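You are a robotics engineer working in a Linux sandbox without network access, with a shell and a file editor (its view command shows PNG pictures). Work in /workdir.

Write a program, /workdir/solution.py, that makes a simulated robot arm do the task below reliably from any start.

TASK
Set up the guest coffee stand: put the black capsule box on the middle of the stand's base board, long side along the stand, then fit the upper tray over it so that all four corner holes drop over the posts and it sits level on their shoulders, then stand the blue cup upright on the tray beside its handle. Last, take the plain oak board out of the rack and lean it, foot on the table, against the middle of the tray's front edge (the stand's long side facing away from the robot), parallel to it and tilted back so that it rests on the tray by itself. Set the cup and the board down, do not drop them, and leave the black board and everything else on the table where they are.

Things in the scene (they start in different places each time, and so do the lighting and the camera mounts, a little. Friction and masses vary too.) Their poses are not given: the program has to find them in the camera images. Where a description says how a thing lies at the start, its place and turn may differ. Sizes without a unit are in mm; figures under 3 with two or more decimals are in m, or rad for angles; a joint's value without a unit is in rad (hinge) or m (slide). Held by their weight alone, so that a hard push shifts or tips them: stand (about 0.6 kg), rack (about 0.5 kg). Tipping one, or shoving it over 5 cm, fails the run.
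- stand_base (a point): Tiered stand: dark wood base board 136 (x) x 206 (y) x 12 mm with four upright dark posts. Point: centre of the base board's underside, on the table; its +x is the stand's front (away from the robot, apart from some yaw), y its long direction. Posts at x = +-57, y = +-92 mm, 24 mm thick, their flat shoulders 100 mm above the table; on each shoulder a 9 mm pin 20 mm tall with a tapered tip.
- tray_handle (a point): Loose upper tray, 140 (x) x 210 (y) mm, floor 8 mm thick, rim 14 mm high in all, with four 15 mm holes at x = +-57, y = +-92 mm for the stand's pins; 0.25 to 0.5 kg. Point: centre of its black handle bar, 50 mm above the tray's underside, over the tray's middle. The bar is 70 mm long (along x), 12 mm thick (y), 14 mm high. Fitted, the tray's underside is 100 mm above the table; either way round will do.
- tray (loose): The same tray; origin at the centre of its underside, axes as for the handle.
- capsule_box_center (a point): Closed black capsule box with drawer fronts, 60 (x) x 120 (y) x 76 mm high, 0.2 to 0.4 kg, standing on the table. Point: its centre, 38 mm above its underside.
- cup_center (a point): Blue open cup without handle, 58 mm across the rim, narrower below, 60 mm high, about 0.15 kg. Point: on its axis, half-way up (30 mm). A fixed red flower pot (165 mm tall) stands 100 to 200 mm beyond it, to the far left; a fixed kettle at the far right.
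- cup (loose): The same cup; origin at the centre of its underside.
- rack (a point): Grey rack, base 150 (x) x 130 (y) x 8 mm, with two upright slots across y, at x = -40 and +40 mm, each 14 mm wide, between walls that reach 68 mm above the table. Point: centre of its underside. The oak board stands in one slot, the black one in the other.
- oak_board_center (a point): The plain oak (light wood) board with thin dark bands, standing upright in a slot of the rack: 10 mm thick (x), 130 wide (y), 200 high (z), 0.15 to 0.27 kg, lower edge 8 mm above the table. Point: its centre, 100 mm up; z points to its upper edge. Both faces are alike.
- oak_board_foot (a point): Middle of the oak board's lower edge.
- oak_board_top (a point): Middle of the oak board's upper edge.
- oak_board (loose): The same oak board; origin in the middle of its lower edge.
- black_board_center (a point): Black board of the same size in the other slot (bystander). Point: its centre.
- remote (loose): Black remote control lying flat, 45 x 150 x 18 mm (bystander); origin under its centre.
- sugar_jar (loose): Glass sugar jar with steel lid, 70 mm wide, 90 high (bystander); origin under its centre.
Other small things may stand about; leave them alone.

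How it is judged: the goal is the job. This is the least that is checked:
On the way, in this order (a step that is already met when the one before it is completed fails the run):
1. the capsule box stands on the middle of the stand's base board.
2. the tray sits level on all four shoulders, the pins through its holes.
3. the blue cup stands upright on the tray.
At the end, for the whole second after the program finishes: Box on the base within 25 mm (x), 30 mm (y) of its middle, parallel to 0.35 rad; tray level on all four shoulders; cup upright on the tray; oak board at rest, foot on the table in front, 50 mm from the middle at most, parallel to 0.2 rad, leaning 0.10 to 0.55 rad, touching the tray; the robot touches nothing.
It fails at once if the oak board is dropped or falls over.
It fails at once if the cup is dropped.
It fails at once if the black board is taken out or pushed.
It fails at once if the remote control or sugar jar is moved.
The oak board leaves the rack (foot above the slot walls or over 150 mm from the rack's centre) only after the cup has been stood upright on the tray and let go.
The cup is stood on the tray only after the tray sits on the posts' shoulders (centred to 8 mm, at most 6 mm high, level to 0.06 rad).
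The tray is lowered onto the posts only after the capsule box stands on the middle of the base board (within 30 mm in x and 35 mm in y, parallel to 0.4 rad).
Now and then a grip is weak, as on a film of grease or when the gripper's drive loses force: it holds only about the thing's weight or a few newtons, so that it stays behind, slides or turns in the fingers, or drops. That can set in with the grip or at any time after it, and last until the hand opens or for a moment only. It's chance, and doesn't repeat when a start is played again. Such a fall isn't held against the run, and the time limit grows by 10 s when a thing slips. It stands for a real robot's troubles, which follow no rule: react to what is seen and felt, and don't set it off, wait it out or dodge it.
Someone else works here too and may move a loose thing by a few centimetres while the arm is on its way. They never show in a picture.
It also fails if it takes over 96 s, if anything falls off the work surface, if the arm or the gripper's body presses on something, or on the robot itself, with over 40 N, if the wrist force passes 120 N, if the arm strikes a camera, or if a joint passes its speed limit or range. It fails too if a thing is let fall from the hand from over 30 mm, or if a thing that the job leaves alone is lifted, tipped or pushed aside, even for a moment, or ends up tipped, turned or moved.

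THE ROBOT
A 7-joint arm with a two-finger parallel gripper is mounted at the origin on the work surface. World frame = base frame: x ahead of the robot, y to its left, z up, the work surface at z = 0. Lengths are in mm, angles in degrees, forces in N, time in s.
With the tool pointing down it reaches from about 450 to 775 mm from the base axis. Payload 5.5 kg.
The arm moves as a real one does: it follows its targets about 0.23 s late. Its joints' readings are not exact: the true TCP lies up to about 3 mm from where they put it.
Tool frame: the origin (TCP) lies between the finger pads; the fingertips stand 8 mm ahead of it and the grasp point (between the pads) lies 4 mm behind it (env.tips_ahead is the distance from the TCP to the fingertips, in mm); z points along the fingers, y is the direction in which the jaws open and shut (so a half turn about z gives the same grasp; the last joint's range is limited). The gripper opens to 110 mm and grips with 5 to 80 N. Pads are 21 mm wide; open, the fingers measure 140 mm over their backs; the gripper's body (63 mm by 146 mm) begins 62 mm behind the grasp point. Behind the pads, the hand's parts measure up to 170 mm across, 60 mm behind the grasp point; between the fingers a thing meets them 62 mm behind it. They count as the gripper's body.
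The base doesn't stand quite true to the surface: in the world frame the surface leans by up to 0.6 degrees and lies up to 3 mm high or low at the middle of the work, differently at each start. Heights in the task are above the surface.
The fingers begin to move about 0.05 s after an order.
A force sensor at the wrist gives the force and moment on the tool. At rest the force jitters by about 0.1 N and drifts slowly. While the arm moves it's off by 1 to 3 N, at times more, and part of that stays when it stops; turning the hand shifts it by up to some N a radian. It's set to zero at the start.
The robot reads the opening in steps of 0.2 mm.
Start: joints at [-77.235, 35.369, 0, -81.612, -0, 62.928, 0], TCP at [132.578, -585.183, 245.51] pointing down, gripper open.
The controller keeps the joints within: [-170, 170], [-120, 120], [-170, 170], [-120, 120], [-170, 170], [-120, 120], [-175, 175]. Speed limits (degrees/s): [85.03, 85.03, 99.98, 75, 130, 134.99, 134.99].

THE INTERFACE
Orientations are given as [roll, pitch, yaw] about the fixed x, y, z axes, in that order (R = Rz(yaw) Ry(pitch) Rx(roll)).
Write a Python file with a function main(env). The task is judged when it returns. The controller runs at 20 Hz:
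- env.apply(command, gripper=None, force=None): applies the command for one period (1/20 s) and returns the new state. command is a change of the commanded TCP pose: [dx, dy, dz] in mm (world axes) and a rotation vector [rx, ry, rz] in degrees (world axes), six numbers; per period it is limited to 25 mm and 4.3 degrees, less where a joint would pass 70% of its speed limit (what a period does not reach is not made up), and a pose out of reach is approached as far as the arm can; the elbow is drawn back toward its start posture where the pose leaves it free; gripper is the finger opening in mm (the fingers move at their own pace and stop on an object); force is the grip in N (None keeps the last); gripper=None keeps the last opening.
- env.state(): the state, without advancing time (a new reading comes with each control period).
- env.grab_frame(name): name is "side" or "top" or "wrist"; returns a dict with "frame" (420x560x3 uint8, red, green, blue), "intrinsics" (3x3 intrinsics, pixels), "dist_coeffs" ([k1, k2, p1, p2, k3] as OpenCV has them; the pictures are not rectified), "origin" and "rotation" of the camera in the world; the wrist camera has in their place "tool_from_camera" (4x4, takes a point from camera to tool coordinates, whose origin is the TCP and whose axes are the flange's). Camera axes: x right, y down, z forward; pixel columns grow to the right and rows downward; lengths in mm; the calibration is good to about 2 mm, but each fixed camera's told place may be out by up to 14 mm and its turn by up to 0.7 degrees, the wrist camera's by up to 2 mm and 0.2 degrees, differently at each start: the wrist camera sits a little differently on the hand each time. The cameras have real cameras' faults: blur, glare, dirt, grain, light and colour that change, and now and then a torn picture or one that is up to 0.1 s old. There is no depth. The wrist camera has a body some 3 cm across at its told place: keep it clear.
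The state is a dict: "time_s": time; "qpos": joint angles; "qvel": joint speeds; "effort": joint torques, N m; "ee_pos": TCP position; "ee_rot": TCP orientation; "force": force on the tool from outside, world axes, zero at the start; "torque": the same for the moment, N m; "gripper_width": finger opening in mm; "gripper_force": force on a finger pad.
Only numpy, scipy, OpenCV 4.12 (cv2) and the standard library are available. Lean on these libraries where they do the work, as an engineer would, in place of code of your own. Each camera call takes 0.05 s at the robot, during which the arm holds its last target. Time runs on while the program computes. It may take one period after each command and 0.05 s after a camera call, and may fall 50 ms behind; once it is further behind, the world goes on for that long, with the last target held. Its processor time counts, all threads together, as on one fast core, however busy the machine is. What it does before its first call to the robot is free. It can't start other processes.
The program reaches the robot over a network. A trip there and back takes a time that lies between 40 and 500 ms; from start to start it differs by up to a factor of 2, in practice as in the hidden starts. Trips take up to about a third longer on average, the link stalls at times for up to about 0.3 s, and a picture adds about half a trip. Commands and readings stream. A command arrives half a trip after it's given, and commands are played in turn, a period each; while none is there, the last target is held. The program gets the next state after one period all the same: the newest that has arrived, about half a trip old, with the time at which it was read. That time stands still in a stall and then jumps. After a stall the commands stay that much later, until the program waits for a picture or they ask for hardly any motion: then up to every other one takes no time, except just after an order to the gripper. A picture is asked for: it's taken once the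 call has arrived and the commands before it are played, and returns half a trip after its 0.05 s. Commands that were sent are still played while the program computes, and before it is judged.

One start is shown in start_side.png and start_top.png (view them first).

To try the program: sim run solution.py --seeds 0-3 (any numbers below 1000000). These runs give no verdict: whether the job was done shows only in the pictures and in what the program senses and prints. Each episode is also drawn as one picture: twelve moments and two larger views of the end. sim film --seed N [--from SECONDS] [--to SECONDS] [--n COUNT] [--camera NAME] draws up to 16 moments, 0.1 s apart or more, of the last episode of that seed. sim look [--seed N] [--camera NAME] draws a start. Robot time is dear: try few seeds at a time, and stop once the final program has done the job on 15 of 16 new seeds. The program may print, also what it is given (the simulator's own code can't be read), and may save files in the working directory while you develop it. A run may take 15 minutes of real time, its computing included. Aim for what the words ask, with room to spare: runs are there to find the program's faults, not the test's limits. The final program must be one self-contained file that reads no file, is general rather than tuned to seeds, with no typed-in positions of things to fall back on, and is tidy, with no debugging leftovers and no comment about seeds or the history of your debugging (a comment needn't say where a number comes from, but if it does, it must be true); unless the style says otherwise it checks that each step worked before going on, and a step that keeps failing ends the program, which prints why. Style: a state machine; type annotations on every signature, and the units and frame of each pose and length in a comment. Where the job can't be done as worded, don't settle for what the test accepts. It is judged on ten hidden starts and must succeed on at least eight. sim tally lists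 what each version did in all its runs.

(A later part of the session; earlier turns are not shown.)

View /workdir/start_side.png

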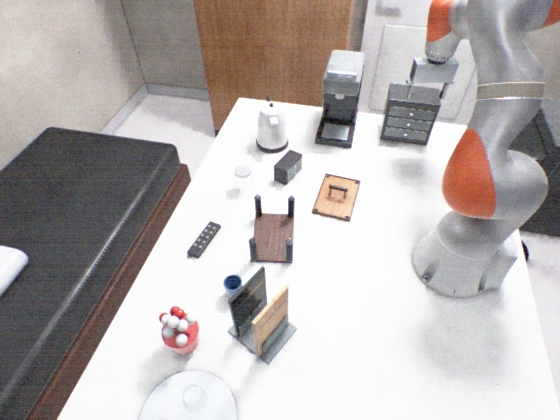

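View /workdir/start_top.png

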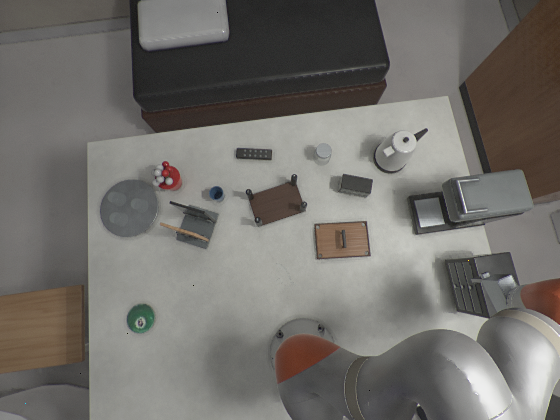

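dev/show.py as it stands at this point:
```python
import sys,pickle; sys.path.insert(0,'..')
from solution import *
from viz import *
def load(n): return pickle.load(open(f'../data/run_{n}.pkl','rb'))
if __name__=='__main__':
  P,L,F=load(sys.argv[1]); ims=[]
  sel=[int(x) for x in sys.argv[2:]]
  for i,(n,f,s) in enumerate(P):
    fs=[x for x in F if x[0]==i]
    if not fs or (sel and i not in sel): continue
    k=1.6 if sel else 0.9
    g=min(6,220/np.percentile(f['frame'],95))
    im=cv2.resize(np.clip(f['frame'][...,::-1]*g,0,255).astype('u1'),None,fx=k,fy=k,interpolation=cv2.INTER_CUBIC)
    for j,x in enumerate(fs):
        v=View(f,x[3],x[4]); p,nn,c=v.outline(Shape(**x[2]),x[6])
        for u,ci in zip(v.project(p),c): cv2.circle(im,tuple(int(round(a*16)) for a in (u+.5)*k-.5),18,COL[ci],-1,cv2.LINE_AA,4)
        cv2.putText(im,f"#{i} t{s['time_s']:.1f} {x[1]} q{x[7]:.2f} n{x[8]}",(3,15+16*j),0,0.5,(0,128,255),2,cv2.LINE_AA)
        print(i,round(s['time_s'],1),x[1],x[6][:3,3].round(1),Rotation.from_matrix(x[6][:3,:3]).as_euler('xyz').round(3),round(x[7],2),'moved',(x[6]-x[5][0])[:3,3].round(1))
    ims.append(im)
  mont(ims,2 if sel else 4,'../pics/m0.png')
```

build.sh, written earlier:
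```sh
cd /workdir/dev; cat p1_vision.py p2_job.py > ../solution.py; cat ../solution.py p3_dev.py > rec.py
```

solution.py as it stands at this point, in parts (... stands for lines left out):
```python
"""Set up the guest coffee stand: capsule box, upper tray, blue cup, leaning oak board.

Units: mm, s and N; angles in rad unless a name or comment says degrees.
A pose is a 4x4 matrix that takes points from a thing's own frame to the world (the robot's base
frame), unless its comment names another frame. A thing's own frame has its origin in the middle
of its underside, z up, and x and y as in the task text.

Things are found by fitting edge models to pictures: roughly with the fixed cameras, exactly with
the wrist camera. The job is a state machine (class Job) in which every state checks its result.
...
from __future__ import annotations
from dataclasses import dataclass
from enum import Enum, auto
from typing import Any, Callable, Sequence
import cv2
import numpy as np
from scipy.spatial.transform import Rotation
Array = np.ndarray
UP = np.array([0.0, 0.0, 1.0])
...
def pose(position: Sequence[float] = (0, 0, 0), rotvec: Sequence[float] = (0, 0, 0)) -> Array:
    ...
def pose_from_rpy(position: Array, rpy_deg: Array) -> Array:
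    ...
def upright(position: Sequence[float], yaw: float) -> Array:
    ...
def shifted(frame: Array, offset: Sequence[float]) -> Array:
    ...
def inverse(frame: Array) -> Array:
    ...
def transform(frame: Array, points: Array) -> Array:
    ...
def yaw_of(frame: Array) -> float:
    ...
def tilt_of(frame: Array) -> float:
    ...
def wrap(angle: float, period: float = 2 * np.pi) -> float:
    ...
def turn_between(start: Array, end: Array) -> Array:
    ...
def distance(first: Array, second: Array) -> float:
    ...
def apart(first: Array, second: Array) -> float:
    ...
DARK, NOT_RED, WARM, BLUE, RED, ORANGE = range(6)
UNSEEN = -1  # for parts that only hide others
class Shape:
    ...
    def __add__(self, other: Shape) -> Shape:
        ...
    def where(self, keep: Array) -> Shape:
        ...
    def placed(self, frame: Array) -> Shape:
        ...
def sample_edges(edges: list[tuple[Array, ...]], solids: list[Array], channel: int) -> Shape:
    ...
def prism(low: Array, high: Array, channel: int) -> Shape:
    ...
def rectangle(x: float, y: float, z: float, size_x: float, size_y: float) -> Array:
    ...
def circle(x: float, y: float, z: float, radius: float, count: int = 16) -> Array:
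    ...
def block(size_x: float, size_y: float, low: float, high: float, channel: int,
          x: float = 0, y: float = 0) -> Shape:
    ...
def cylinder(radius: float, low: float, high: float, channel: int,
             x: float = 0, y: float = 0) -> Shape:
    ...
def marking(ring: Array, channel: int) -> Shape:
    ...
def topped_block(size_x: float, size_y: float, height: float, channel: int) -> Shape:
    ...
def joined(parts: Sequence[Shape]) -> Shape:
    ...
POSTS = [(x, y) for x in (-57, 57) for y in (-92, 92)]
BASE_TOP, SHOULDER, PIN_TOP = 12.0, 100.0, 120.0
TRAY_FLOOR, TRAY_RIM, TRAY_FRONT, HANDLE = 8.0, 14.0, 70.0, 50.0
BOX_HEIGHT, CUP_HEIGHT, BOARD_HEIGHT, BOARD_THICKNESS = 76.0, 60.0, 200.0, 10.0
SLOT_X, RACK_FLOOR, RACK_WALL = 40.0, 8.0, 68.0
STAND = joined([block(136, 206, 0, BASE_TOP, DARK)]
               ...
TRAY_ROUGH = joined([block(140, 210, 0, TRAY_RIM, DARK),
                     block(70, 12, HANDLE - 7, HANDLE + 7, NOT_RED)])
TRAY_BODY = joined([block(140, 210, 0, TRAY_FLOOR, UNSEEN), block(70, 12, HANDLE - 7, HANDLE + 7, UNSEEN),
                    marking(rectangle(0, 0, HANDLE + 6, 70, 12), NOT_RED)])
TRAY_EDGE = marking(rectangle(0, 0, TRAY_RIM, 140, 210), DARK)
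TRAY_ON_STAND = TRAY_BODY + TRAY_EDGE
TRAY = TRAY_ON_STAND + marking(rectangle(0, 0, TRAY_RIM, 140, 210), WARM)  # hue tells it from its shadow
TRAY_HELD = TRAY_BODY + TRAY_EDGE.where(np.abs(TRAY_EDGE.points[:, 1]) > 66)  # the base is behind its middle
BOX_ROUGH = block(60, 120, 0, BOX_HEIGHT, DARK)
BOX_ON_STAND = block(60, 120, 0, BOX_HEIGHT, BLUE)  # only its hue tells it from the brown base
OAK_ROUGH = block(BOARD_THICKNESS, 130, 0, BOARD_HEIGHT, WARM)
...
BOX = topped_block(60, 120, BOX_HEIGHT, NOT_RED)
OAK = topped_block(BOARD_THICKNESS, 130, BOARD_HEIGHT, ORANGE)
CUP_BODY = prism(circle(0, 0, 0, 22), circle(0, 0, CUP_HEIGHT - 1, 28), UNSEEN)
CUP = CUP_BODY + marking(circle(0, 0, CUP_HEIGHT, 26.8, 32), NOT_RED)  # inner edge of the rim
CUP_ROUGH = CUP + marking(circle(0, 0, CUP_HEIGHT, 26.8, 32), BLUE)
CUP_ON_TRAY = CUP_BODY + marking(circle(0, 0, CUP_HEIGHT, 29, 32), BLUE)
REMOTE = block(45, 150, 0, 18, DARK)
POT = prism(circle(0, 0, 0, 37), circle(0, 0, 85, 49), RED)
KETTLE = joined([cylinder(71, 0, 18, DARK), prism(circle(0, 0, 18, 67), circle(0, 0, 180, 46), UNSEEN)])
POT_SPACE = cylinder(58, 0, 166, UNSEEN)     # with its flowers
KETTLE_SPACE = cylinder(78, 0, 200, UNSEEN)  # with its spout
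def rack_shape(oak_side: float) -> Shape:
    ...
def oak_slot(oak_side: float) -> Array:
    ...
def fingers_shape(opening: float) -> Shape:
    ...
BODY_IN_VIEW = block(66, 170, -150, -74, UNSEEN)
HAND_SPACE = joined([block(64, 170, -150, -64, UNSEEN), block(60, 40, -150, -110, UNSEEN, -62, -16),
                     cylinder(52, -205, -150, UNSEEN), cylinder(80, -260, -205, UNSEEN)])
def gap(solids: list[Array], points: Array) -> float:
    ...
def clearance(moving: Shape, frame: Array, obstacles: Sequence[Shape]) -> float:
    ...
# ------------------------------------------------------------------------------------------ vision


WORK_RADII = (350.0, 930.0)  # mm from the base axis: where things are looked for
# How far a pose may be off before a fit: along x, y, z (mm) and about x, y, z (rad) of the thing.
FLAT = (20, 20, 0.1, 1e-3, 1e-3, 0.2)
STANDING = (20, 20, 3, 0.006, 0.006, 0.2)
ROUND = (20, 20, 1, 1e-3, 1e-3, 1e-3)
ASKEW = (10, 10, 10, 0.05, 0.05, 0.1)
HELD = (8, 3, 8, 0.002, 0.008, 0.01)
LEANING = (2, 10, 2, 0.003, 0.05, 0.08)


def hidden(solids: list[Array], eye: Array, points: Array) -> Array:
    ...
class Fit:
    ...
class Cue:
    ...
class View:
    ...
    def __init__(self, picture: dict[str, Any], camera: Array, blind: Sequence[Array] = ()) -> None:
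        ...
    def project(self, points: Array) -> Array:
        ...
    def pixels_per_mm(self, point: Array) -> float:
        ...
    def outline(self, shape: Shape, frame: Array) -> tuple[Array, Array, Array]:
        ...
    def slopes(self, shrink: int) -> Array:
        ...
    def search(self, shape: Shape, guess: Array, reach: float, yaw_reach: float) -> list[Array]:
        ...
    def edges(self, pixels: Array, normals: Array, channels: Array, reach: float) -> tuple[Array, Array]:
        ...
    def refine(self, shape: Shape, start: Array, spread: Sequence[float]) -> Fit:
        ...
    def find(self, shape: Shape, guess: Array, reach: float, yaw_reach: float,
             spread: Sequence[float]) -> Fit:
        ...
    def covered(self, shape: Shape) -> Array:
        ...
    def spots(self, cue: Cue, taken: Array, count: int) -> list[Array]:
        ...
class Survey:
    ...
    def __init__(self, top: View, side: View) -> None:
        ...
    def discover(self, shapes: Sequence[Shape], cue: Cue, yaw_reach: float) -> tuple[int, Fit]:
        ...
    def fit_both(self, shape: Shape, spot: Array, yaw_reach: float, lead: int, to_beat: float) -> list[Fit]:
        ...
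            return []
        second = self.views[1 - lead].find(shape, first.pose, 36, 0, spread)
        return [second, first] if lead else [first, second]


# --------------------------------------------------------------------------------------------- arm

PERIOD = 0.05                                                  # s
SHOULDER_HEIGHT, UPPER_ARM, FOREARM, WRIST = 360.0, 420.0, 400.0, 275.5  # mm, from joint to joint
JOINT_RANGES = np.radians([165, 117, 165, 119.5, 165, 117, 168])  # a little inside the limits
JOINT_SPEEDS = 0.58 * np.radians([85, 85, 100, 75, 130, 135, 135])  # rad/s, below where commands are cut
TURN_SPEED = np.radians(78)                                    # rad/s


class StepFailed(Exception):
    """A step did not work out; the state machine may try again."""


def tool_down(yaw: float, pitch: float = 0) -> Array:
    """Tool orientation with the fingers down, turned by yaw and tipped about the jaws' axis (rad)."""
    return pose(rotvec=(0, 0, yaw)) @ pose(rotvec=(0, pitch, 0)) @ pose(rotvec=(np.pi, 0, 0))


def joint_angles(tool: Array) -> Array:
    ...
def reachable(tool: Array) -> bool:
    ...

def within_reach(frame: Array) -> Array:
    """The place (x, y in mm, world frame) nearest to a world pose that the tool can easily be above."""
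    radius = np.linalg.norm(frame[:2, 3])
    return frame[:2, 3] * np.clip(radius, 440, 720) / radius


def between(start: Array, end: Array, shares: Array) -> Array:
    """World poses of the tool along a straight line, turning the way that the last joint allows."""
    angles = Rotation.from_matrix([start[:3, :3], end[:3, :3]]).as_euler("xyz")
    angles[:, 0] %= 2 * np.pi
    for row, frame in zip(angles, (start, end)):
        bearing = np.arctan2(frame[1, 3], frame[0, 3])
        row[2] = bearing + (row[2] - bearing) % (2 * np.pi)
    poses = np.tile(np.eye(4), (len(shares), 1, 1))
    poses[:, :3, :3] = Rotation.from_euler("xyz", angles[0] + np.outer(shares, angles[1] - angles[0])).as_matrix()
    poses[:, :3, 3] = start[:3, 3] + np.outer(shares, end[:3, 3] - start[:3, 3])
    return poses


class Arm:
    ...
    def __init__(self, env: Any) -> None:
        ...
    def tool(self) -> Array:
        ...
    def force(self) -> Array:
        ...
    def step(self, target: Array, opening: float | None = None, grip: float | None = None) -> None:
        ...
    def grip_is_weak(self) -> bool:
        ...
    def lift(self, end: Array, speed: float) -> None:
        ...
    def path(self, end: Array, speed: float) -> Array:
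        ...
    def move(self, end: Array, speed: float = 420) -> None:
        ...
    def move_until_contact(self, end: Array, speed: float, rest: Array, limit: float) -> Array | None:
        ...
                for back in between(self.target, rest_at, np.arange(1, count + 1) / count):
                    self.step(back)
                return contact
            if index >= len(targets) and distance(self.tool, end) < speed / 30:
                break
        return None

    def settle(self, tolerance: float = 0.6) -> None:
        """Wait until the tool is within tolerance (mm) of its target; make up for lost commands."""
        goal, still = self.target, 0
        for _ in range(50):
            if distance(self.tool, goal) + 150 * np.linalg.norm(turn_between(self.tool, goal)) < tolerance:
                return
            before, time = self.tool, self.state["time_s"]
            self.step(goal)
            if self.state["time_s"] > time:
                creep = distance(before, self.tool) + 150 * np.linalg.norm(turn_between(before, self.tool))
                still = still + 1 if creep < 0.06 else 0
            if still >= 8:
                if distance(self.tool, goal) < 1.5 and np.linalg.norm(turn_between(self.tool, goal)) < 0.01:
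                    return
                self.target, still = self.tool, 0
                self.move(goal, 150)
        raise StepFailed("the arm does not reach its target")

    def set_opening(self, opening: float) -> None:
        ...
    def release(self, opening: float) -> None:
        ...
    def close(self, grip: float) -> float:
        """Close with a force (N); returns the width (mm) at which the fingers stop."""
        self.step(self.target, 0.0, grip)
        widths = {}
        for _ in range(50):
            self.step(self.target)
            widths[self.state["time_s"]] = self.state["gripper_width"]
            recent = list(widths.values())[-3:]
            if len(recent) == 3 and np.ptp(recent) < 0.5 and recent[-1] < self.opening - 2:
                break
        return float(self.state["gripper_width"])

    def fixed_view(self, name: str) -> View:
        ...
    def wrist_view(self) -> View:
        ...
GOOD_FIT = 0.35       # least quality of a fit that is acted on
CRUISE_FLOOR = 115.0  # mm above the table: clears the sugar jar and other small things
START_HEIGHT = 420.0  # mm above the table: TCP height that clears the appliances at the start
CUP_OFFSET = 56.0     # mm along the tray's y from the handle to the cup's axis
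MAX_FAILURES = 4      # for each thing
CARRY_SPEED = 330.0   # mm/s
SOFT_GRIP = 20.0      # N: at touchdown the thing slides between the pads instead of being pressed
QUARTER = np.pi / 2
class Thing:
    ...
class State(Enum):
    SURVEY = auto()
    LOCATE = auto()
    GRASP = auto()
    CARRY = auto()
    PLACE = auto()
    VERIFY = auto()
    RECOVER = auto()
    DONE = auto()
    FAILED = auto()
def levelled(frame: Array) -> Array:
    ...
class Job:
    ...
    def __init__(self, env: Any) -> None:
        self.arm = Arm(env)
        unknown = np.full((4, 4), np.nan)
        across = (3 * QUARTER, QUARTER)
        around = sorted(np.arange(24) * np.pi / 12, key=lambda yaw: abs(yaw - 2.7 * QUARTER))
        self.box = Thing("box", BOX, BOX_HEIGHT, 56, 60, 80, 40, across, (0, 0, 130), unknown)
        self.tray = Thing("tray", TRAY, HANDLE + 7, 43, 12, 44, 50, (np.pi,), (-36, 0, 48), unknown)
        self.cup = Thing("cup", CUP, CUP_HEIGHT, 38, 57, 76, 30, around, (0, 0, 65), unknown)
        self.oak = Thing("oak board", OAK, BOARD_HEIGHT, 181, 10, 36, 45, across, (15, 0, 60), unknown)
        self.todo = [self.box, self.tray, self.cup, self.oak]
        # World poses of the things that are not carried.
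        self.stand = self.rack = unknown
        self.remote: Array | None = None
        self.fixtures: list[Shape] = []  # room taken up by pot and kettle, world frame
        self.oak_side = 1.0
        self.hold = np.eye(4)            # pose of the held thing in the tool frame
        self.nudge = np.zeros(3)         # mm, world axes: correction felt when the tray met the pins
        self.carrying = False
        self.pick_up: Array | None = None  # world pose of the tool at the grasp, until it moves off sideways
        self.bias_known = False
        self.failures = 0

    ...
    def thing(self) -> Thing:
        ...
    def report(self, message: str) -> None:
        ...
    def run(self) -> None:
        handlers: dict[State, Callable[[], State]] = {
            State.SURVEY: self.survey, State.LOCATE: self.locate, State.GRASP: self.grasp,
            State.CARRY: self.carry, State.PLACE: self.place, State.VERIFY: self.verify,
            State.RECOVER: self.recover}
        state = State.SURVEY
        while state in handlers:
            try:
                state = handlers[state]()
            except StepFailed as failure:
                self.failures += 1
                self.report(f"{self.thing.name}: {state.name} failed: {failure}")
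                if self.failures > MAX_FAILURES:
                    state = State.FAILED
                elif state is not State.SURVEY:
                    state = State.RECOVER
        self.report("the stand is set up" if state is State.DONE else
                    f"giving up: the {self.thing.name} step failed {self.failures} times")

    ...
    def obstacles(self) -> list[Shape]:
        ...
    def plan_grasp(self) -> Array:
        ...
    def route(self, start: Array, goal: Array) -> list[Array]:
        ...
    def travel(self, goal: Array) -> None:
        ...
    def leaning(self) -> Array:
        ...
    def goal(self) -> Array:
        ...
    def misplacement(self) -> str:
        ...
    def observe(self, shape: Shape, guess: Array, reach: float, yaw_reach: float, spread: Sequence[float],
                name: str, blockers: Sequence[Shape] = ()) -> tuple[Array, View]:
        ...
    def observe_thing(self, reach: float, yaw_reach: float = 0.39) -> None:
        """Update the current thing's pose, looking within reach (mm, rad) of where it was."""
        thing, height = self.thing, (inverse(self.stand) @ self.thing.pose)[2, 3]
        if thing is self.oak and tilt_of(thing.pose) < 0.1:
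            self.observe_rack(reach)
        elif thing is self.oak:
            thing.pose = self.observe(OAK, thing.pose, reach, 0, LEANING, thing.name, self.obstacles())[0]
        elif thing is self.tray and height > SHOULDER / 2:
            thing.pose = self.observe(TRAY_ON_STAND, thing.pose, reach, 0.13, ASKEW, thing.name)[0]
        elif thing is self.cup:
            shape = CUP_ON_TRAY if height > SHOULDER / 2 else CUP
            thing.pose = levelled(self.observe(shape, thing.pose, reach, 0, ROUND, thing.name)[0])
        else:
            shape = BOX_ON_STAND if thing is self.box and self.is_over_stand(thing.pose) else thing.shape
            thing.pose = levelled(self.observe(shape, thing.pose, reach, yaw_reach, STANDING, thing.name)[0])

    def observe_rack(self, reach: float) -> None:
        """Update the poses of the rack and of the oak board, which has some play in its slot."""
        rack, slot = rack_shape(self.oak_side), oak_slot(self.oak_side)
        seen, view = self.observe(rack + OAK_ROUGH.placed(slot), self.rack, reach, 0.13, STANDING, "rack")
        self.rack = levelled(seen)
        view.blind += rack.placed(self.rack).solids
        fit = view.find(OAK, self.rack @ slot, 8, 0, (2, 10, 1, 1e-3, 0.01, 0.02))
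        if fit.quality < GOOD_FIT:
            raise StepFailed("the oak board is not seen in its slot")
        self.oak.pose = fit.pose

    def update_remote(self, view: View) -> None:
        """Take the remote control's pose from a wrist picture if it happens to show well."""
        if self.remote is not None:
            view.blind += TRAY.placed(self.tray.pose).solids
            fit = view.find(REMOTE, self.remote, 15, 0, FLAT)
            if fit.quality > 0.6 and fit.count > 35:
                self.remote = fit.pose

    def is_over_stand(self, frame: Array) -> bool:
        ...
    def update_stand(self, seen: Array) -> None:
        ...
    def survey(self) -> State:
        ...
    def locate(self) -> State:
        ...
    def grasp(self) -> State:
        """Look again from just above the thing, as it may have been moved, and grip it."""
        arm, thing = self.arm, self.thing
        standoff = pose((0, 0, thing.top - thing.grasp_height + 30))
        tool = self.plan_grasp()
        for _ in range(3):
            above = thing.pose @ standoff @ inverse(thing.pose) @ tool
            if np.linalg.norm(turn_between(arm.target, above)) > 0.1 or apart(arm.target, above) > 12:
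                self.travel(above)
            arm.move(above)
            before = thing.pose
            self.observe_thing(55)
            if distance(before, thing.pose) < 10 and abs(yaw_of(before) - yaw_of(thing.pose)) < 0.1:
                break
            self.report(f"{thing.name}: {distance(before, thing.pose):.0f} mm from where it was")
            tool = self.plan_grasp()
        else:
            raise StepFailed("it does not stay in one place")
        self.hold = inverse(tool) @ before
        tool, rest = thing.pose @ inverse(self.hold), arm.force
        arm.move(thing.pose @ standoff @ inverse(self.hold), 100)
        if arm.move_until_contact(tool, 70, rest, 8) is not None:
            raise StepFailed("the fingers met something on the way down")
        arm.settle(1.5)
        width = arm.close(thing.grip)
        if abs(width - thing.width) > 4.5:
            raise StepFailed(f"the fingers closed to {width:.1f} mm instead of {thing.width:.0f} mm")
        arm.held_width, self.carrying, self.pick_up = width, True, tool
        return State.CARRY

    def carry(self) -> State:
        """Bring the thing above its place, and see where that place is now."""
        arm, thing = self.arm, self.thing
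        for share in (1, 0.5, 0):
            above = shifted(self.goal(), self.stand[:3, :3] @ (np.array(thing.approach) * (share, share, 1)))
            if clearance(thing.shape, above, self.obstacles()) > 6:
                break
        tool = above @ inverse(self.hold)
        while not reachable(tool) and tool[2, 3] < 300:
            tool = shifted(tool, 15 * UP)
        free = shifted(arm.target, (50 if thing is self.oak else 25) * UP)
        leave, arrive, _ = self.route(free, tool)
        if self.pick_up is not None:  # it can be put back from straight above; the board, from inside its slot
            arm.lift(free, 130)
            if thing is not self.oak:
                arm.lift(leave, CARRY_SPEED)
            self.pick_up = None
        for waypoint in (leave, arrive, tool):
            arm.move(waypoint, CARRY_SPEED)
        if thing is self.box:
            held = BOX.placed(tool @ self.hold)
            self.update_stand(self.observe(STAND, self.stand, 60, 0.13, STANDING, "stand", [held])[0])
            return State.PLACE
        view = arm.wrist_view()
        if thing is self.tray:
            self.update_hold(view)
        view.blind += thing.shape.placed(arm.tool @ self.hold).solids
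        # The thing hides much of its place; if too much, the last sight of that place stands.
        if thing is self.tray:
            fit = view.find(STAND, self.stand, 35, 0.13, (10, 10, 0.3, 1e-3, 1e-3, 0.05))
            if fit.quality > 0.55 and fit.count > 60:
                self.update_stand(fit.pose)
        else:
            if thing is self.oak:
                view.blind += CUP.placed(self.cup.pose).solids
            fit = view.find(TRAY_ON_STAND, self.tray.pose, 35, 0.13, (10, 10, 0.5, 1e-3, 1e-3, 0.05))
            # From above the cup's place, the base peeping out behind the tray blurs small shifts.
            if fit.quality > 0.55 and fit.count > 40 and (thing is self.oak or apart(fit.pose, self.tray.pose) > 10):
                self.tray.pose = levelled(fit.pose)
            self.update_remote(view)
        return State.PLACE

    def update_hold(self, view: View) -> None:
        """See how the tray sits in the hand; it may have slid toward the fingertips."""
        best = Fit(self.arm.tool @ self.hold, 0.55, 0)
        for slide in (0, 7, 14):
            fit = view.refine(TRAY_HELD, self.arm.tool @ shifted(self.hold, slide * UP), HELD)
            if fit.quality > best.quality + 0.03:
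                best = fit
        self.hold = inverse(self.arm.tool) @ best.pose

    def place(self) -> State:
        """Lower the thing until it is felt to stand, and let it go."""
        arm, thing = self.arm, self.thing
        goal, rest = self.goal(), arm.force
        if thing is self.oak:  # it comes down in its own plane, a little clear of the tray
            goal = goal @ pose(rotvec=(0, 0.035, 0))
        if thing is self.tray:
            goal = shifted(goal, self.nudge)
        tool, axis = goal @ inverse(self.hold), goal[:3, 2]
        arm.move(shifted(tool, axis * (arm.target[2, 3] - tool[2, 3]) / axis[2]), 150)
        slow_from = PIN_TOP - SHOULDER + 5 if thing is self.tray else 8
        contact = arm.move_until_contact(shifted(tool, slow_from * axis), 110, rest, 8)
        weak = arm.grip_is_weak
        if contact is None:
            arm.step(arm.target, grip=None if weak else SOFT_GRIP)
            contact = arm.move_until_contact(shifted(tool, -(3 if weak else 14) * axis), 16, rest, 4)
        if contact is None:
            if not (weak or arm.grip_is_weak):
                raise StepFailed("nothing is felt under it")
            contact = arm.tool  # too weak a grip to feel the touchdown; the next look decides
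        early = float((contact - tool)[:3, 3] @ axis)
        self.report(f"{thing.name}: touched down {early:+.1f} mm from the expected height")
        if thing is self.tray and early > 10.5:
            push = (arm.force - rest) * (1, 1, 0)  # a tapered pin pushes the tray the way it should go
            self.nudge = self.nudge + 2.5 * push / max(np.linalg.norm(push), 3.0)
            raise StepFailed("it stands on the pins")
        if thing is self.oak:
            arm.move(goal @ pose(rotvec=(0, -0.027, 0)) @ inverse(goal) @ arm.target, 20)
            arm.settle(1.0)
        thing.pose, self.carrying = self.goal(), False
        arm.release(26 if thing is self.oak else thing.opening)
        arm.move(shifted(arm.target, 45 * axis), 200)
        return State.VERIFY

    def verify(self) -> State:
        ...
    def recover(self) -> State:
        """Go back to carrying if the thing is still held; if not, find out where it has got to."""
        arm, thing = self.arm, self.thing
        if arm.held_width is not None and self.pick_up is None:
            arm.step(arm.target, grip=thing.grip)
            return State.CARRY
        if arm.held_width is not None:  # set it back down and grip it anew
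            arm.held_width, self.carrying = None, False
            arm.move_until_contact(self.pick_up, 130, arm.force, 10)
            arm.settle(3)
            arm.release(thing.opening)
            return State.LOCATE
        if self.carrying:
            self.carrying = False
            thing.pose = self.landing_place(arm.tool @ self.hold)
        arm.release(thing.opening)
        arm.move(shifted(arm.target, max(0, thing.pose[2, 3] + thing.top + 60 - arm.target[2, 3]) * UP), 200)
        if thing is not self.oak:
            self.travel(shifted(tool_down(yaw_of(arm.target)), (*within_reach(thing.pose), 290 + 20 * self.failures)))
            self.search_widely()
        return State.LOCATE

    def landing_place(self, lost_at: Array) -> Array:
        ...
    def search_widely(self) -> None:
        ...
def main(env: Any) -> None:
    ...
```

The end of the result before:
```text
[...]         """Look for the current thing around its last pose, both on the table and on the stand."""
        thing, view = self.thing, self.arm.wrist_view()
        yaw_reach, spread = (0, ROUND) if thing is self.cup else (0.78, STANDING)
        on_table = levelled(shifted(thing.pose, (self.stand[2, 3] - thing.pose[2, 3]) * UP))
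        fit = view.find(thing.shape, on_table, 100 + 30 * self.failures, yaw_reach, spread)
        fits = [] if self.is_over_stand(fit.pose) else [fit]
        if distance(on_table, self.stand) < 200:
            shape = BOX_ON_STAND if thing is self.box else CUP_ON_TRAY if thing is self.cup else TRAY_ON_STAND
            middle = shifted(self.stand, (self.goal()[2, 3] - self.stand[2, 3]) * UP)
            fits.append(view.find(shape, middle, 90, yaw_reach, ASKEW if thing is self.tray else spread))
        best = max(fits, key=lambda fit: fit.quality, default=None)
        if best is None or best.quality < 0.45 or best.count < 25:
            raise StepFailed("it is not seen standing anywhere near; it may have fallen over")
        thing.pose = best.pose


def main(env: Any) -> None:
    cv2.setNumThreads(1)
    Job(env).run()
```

```bash
cd /workdir/dev; cat > t10.py <<'E'
from show import *
import glob
for p in sorted(glob.glob('../data/run_*')):
    P,L,F=pickle.load(open(p,'rb'))
    for i,x in enumerate(F):
        if x[1]=='RACK':
            a=x[5]; side=np.sign((inverse(x[6])@F[i+1][6])[0,3]); v=View(P[x[0]][1],x[3],x[4]); o=f'old q{x[7]:.2f}'
            A=rack_shape(side)+OAK.placed(oak_slot(side))
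            B=A.where(~((A.channels==NOT_RED)&(A.points[:,2]<100)))
            for sh in (A,B):
                f=v.find(sh,*a); n=v.find(sh,shifted(a[0],(0,0,0))@pose((-80*side,0,0)),10,0,a[3]); o+=f" | {(f.pose-x[6])[:3,3].round(1)} y{yaw_of(f.pose)-yaw_of(x[6]):.3f} q{f.quality:.2f} null{n.quality:.2f}"
            print(p[-10:-4],side,o, (inverse(x[6]@oak_slot(side))@F[i+1][6]@np.array([0,0,200,1]))[:2].round(1))
E
python3 t10.py
```

```text
288646 1.0 old q0.59 | [ 0.   2.3 -1.7] y0.002 q0.57 null0.24 | [ 0.  -0.2 -1.4] y0.001 q0.58 null0.34 [-0.9  0.8]
288646 1.0 old q0.62 | [-0.   0.9 -0.9] y0.009 q0.55 null0.27 | [-0.1 -7.3 -0.8] y0.010 q0.57 null0.33 [-0.5  2.1]
288646 1.0 old q0.57 | [-0.4  1.5 -1.9] y0.011 q0.54 null0.13 | [-0.4  1.  -2. ] y0.011 q0.56 null0.15 [-0.9  0.2]
288646 1.0 old q0.61 | [-0.2 -9.2 -1. ] y0.011 q0.59 null0.27 | [-0.1 -5.7 -1.3] y0.011 q0.56 null0.32 [-0.7  2.4]
301384 1.0 old q0.69 | [-0.3 -0.6  1.2] y-0.000 q0.73 null0.13 | [-0.1 -1.   1.3] y0.002 q0.74 null0.14 [0.7 0.2]
301384 1.0 old q0.64 | [ 0.1 -3.8  0.9] y0.003 q0.66 null0.42 | [ 0.  -0.7  0.5] y-0.001 q0.78 null0.35 [0.4 0.3]
303060 -1.0 old q0.67 | [ 0.2  1.1 -1.1] y0.003 q0.74 null0.18 | [-0.  -0.3 -0.8] y0.004 q0.77 null0.22 [ 0.5 -3.9]
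303060 -1.0 old q0.66 | [ 0.1 -0.  -0.5] y0.002 q0.77 null0.22 | [ 0.1 -0.1 -0.4] y-0.001 q0.76 null0.22 [ 0.3 -4.2]
303338 1.0 old q0.72 | [-2.8  0.5 -2. ] y0.037 q0.76 null0.35 | [-1.1  0.8 -0.9] y0.041 q0.74 null0.35 [-1.4 -0.6]
303338 1.0 old q0.71 | [-1.6  0.5 -1.5] y0.026 q0.80 null0.58 | [-1.3  0.4 -1.6] y0.029 q0.78 null0.53 [-1.6 -0.9]
311518 1.0 old q0.40 | [-2.1 -8.   0.3] y0.007 q0.58 null0.16 | [-0.8  0.4  0.4] y0.005 q0.58 null0.17 [ 0.3 -0.9]
311518 1.0 old q0.49 | [0.9 9.1 0.2] y-0.004 q0.48 null0.21 | [-0.5 -0.2  0.1] y-0.003 q0.57 null0.25 [0.1 5.5]
319594 -1.0 old q0.47 | [2.4 6.9 0.1] y-0.004 q0.61 null0.09 | [-0.1 -0.1 -0. ] y0.000 q0.60 null0.11 [0.  1.3]
319594 -1.0 old q0.49 | [ 3.1 -1.6 -0.3] y0.002 q0.64 null0.12 | [ 3.2 -1.6 -0.3] y0.004 q0.63 null0.14 [-0.2  0.6]
321644 1.0 old q0.56 | [-2.8 -2.3 -0.7] y0.016 q0.67 null0.35 | [-1.5 -3.1  0.1] y0.017 q0.67 null0.38 [-0.5  0.7]
321644 1.0 old q0.50 | [-3.7  0.7 -2.5] y-0.006 q0.68 null0.33 | [-3.9 -1.7 -2.7] y0.000 q0.71 null0.43 [-1.1  0.7]
330072 1.0 old q0.53 | [ -4.9 -10.4   0.7] y-0.003 q0.63 null0.15 | [-4.5 -9.3  0.6] y-0.004 q0.65 null0.16 [ 0.4 -0.1]
330072 1.0 old q0.59 | [-4.5 -9.7  0.8] y-0.000 q0.62 null0.31 | [-4.3 -9.2  0.8] y-0.001 q0.64 null0.38 [0.5 1. ]
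330119 1.0 old q0.56 | [-0.1  0.1  0.8] y0.003 q0.76 null0.22 | [ 0.  -0.1  0.8] y0.004 q0.79 null0.22 [0.5 8.1]
330119 1.0 old q0.60 | [-0.2  0.   1.9] y-0.000 q0.73 null0.43 | [-0.2 -0.   2. ] y-0.000 q0.79 null0.40 [1.3 8.4]
331359 -1.0 old q0.51 | [-1.   5.2 -0. ] y-0.014 q0.67 null0.15 | [-1.1  4.9 -0.3] y-0.014 q0.70 null0.17 [-0.  -0.6]
331359 -1.0 old q0.62 | [-0.4 -0.1 -0.6] y0.007 q0.74 null0.22 | [-0.4 -0.3 -0.6] y0.006 q0.74 null0.19 [ 0.5 -4.5]
```

```bash
cd /workdir/dev; python3 - <<'E'
s=open('p2_job.py').read()
a=s.index("        rack, slot = rack_shape(self.oak_side)"); b=s.index("    def update_remote")
s=s[:a]+'''        rack, slot = rack_shape(self.oak_side), oak_slot(self.oak_side)
        clear = rack.where((rack.channels == DARK) | (rack.points[:, 2] > 100))  # low down, it is all shadow
        seen, view = self.observe(clear + OAK.placed(slot), self.rack, reach, 0.13, UPRIGHT, "rack")
        self.rack = levelled(seen)
        view.blind += rack.placed(self.rack).solids
        fit = view.find(OAK, self.rack @ slot, 16, 0, UPRIGHT)
        if fit.quality < GOOD_FIT:
            self.oak_side = -self.oak_side
            self.oak.pose = self.rack @ oak_slot(self.oak_side)
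            raise StepFailed("the oak board is not seen in this slot")
        self.oak.pose = fit.pose

'''+s[b:]
s=s.replace("for slide in (0, 7, 14):","for slide in (0, 7, 14, -7):  # mm").replace("it may have slid toward the fingertips.","it may have slid along the fingers.")
s=s.replace("for _ in range(50):\n            if distance(self.tool, goal)","for _ in range(70):\n            if distance(self.tool, goal)").replace("still >= 8","still >= 12")
s=s.replace('''        """Wait until the tool is within tolerance (mm) of its target; make up for lost commands."""
        goal, still = self.target, 0''','''        """Wait until the tool is within tolerance (mm) of its target; make up for commands cut short."""
        goal, still = self.target, 0''')
s=s.replace("if distance(self.tool, goal) + 150 * np.linalg.norm(turn_between(self.tool, goal)) < tolerance:","if mismatch(self.tool, goal) < tolerance:")
s=s.replace('''                creep = distance(before, self.tool) + 150 * np.linalg.norm(turn_between(before, self.tool))
                still = still + 1 if creep < 0.06 else 0
''','''                still = still + 1 if mismatch(before, self.tool) < 0.06 else 0
''').replace("if distance(self.tool, goal) < 1.5 and np.linalg.norm(turn_between(self.tool, goal)) < 0.01:","if mismatch(self.tool, goal) < 2.5:")
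s=s.replace("def settle(self, tolerance: float = 0.6)","def settle(self, tolerance: float)")
s=s.replace('''def between(''','''def mismatch(first: Array, second: Array) -> float:
    """How far (mm) a part of the hand moves, at most, between two world poses of the tool."""
    return distance(first, second) + 150 * float(np.linalg.norm(turn_between(first, second)))


def between(''')
a=s.index("PERIOD = "); b=s.index("\n\nclass StepFailed")
s=s[:a]+'''PERIOD = 0.05  # s
SHOULDER_HEIGHT, UPPER_ARM, FOREARM, WRIST = 360.0, 420.0, 400.0, 275.5  # mm: base to joint 2, 4, 6, TCP
JOINT_RANGES = np.radians([165, 117, 165, 119.5, 165, 117, 168])         # rad, a little inside the limits
JOINT_SPEEDS = 0.58 * np.radians([85, 85, 100, 75, 130, 135, 135])       # rad/s, below where commands are cut
TURN_SPEED = np.radians(78)                                              # rad/s
'''+s[b:]
s=s.replace('''        self.carrying = False
        self.pick_up''','''        self.carrying = False            # from the grasp until the thing is let go on purpose
        self.pick_up''')
s=s.replace('''        """Bring the thing above its place, and see where that place is now."""
        arm, thing = self.arm, self.thing
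''','''        """Bring the thing above its place, and see where that place is now."""
        arm, thing = self.arm, self.thing
        # The tray stops short if there is room, so that the camera sees the front posts past it.
''')
s=s.replace('''        if thing is self.oak:
            arm.move(goal @ pose(rotvec=(0, -0.027''','''        if thing is self.oak:  # tip it about its foot onto the tray
            arm.move(goal @ pose(rotvec=(0, -0.027''')
s=s.replace('''        goal, rest = self.goal(), arm.force
''','''        goal, rest = self.goal(), arm.force  # world pose; N, world axes
''').replace("if thing is self.tray else 8\n","if thing is self.tray else 8  # mm above the goal\n").replace("@ axis)\n        self.report","@ axis)  # mm\n        self.report")
s=s.replace("thing.grasp_height + 30))\n","thing.grasp_height + 30))  # mm, thing's frame\n")
open('p2_job.py','w').write(s)
s=open('p1_vision.py').read()
s=s.replace("ROUND = (20","UPRIGHT = (20, 20, 1.5, 1e-3, 1e-3, 0.05)\nROUND = (20")
s=s.replace("a comment names another frame.","a comment names another frame.")
s=s.replace("Units: mm, s and N; angles in rad unless a name or comment says degrees.","Units, for every number in this file: mm, s, N and rad, unless a name or comment says otherwise.")
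open('p1_vision.py','w').write(s)
E
sh build.sh; cd ..; awk 'length>120' solution.py; grep -n DBG solution.py; sim run dev/rec.py --seeds 100-103 | grep -v "touched\|in place"
```

```text
seed 100: ran (58.58 s, 0.62 s of it while the program computed)
  peaks (forces smoothed over 0.04 s; joint_speed as a share of its limit): {'wrist_N': 32.88, 'joint_speed': 0.58}
  printed:
       at box [ 4.3  2.  15.4] 0.004 0.0
       at tray [  0.2   0.9 102.1] 0.005 0.006
       at cup [-0.3 53.9  8.4] 0.524 0.0
       at oak board [ 54.6   7.9 194.5] 0.014 0.249
     57.2 s  the stand is set up
    cpu 3.0 BOX:0.84 BOX:0.89 STAND:0.65 STAND:0.77 BOX_ON_STAND:0.51 TRAY:0.67 TRAY:0.72 TRAY_HELD:0.90 TRAY_HELD:0.87 TRAY_HELD:0.87 TRAY_HELD:0.90 STAND:0.70 TRAY_ON_STAND:0.90 CUP:0.61 CUP:0.76 TRAY_ON_STAND:0.78 REMOTE:0.00 CUP_ON_TRAY:0.89 RACK:0.69 OAK:0.90 RACK:0.69 OAK:0.75 TRAY_ON_STAND:0.70 REMOTE:0.72 OAK:0.72
    /workdir/data/run_325358.pkl
seed 101: ran (60.13 s, 1.08 s of it while the program computed)
  peaks (forces smoothed over 0.04 s; joint_speed as a share of its limit): {'wrist_N': 32.3, 'joint_speed': 0.54}
  printed:
       at box [ 0.9  0.1 15.4] 0.021 0.0
       at tray [  0.4   1.1 103. ] 0.005 0.016
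       at cup [ 1.6 54.4  8. ] 0.524 0.0
       at oak board [ 55.3  -0.9 195.4] 0.011 0.247
     58.7 s  the stand is set up
    cpu 4.3 BOX:0.88 BOX:0.91 STAND:0.60 STAND:0.74 BOX_ON_STAND:0.66 TRAY:0.72 TRAY:0.72 TRAY_HELD:0.87 TRAY_HELD:0.87 TRAY_HELD:0.84 TRAY_HELD:0.87 STAND:0.69 TRAY_ON_STAND:0.89 CUP:0.74 CUP:0.74 TRAY_ON_STAND:0.62 REMOTE:0.18 CUP_ON_TRAY:0.93 RACK:0.75 OAK:0.91 RACK:0.66 OAK:0.89 TRAY_ON_STAND:0.45 REMOTE:0.67 OAK:0.55
    /workdir/data/run_289776.pkl
seed 102: ran (59.43 s, 0.67 s of it while the program computed)
  peaks (forces smoothed over 0.04 s; joint_speed as a share of its limit): {'wrist_N': 30.55, 'joint_speed': 0.58}; upsets: ['capsule_box was moved 26 mm at 4.2 s']
  printed:
       at box [-0.4  1.1 14.9] -0.001 0.0
       at tray [-1.00e-01  1.10e+00  1.04e+02] 0.002 0.01
       at cup [-0.1 58.2  8.3] 1.309 0.0
       at oak board [ 54.5   2.3 195.2] 0.012 0.258
     58.1 s  the stand is set up
    cpu 3.4 BOX:0.85 BOX:0.93 STAND:0.60 STAND:0.80 BOX_ON_STAND:0.74 TRAY:0.78 TRAY:0.86 TRAY_HELD:0.88 TRAY_HELD:0.88 TRAY_HELD:0.78 TRAY_HELD:0.89 STAND:0.79 TRAY_ON_STAND:0.95 CUP:0.80 CUP:0.70 TRAY_ON_STAND:0.74 REMOTE:0.00 CUP_ON_TRAY:0.91 RACK:0.63 OAK:0.86 RACK:0.63 OAK:0.87 TRAY_ON_STAND:0.80 REMOTE:0.73 OAK:0.67
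    /workdir/data/run_303115.pkl
seed 103: ran (64.2 s, 1.18 s of it while the program computed)
  peaks (forces smoothed over 0.04 s; joint_speed as a share of its limit): {'wrist_N': 33.57, 'joint_speed': 0.59}; upsets: ['capsule_box was moved 18 mm at 5.2 s']
  printed:
       at box [-0.3  0.3 16.2] 0.001 0.0
       at tray [  0.    0.9 104.1] 0.001 0.01
       at cup [ 1.8 54.7  8.5] 0.524 0.0
       at oak board [ 54.7  -0.3 194.6] -0.001 0.258
     62.8 s  the stand is set up
    cpu 3.9 BOX:0.76 BOX:0.91 STAND:0.62 STAND:0.72 BOX_ON_STAND:0.61 TRAY:0.69 TRAY:0.75 TRAY_HELD:0.91 TRAY_HELD:0.91 TRAY_HELD:0.83 TRAY_HELD:0.91 STAND:0.68 TRAY_ON_STAND:0.91 CUP:0.78 CUP:0.65 TRAY_ON_STAND:0.92 REMOTE:0.62 CUP_ON_TRAY:0.91 RACK:0.57 OAK:0.86 RACK:0.64 OAK:0.82 TRAY_ON_STAND:0.63 REMOTE:0.71 OAK:0.47
    /workdir/data/run_303390.pkl
seed 100 drawn, picture: /workdir/pics/film_70_100.png
seed 101 drawn, picture: /workdir/pics/film_70_101.png
seed 102 drawn, picture: /workdir/pics/film_70_102.png
seed 103 drawn, picture: /workdir/pics/film_70_103.png
4 run
```

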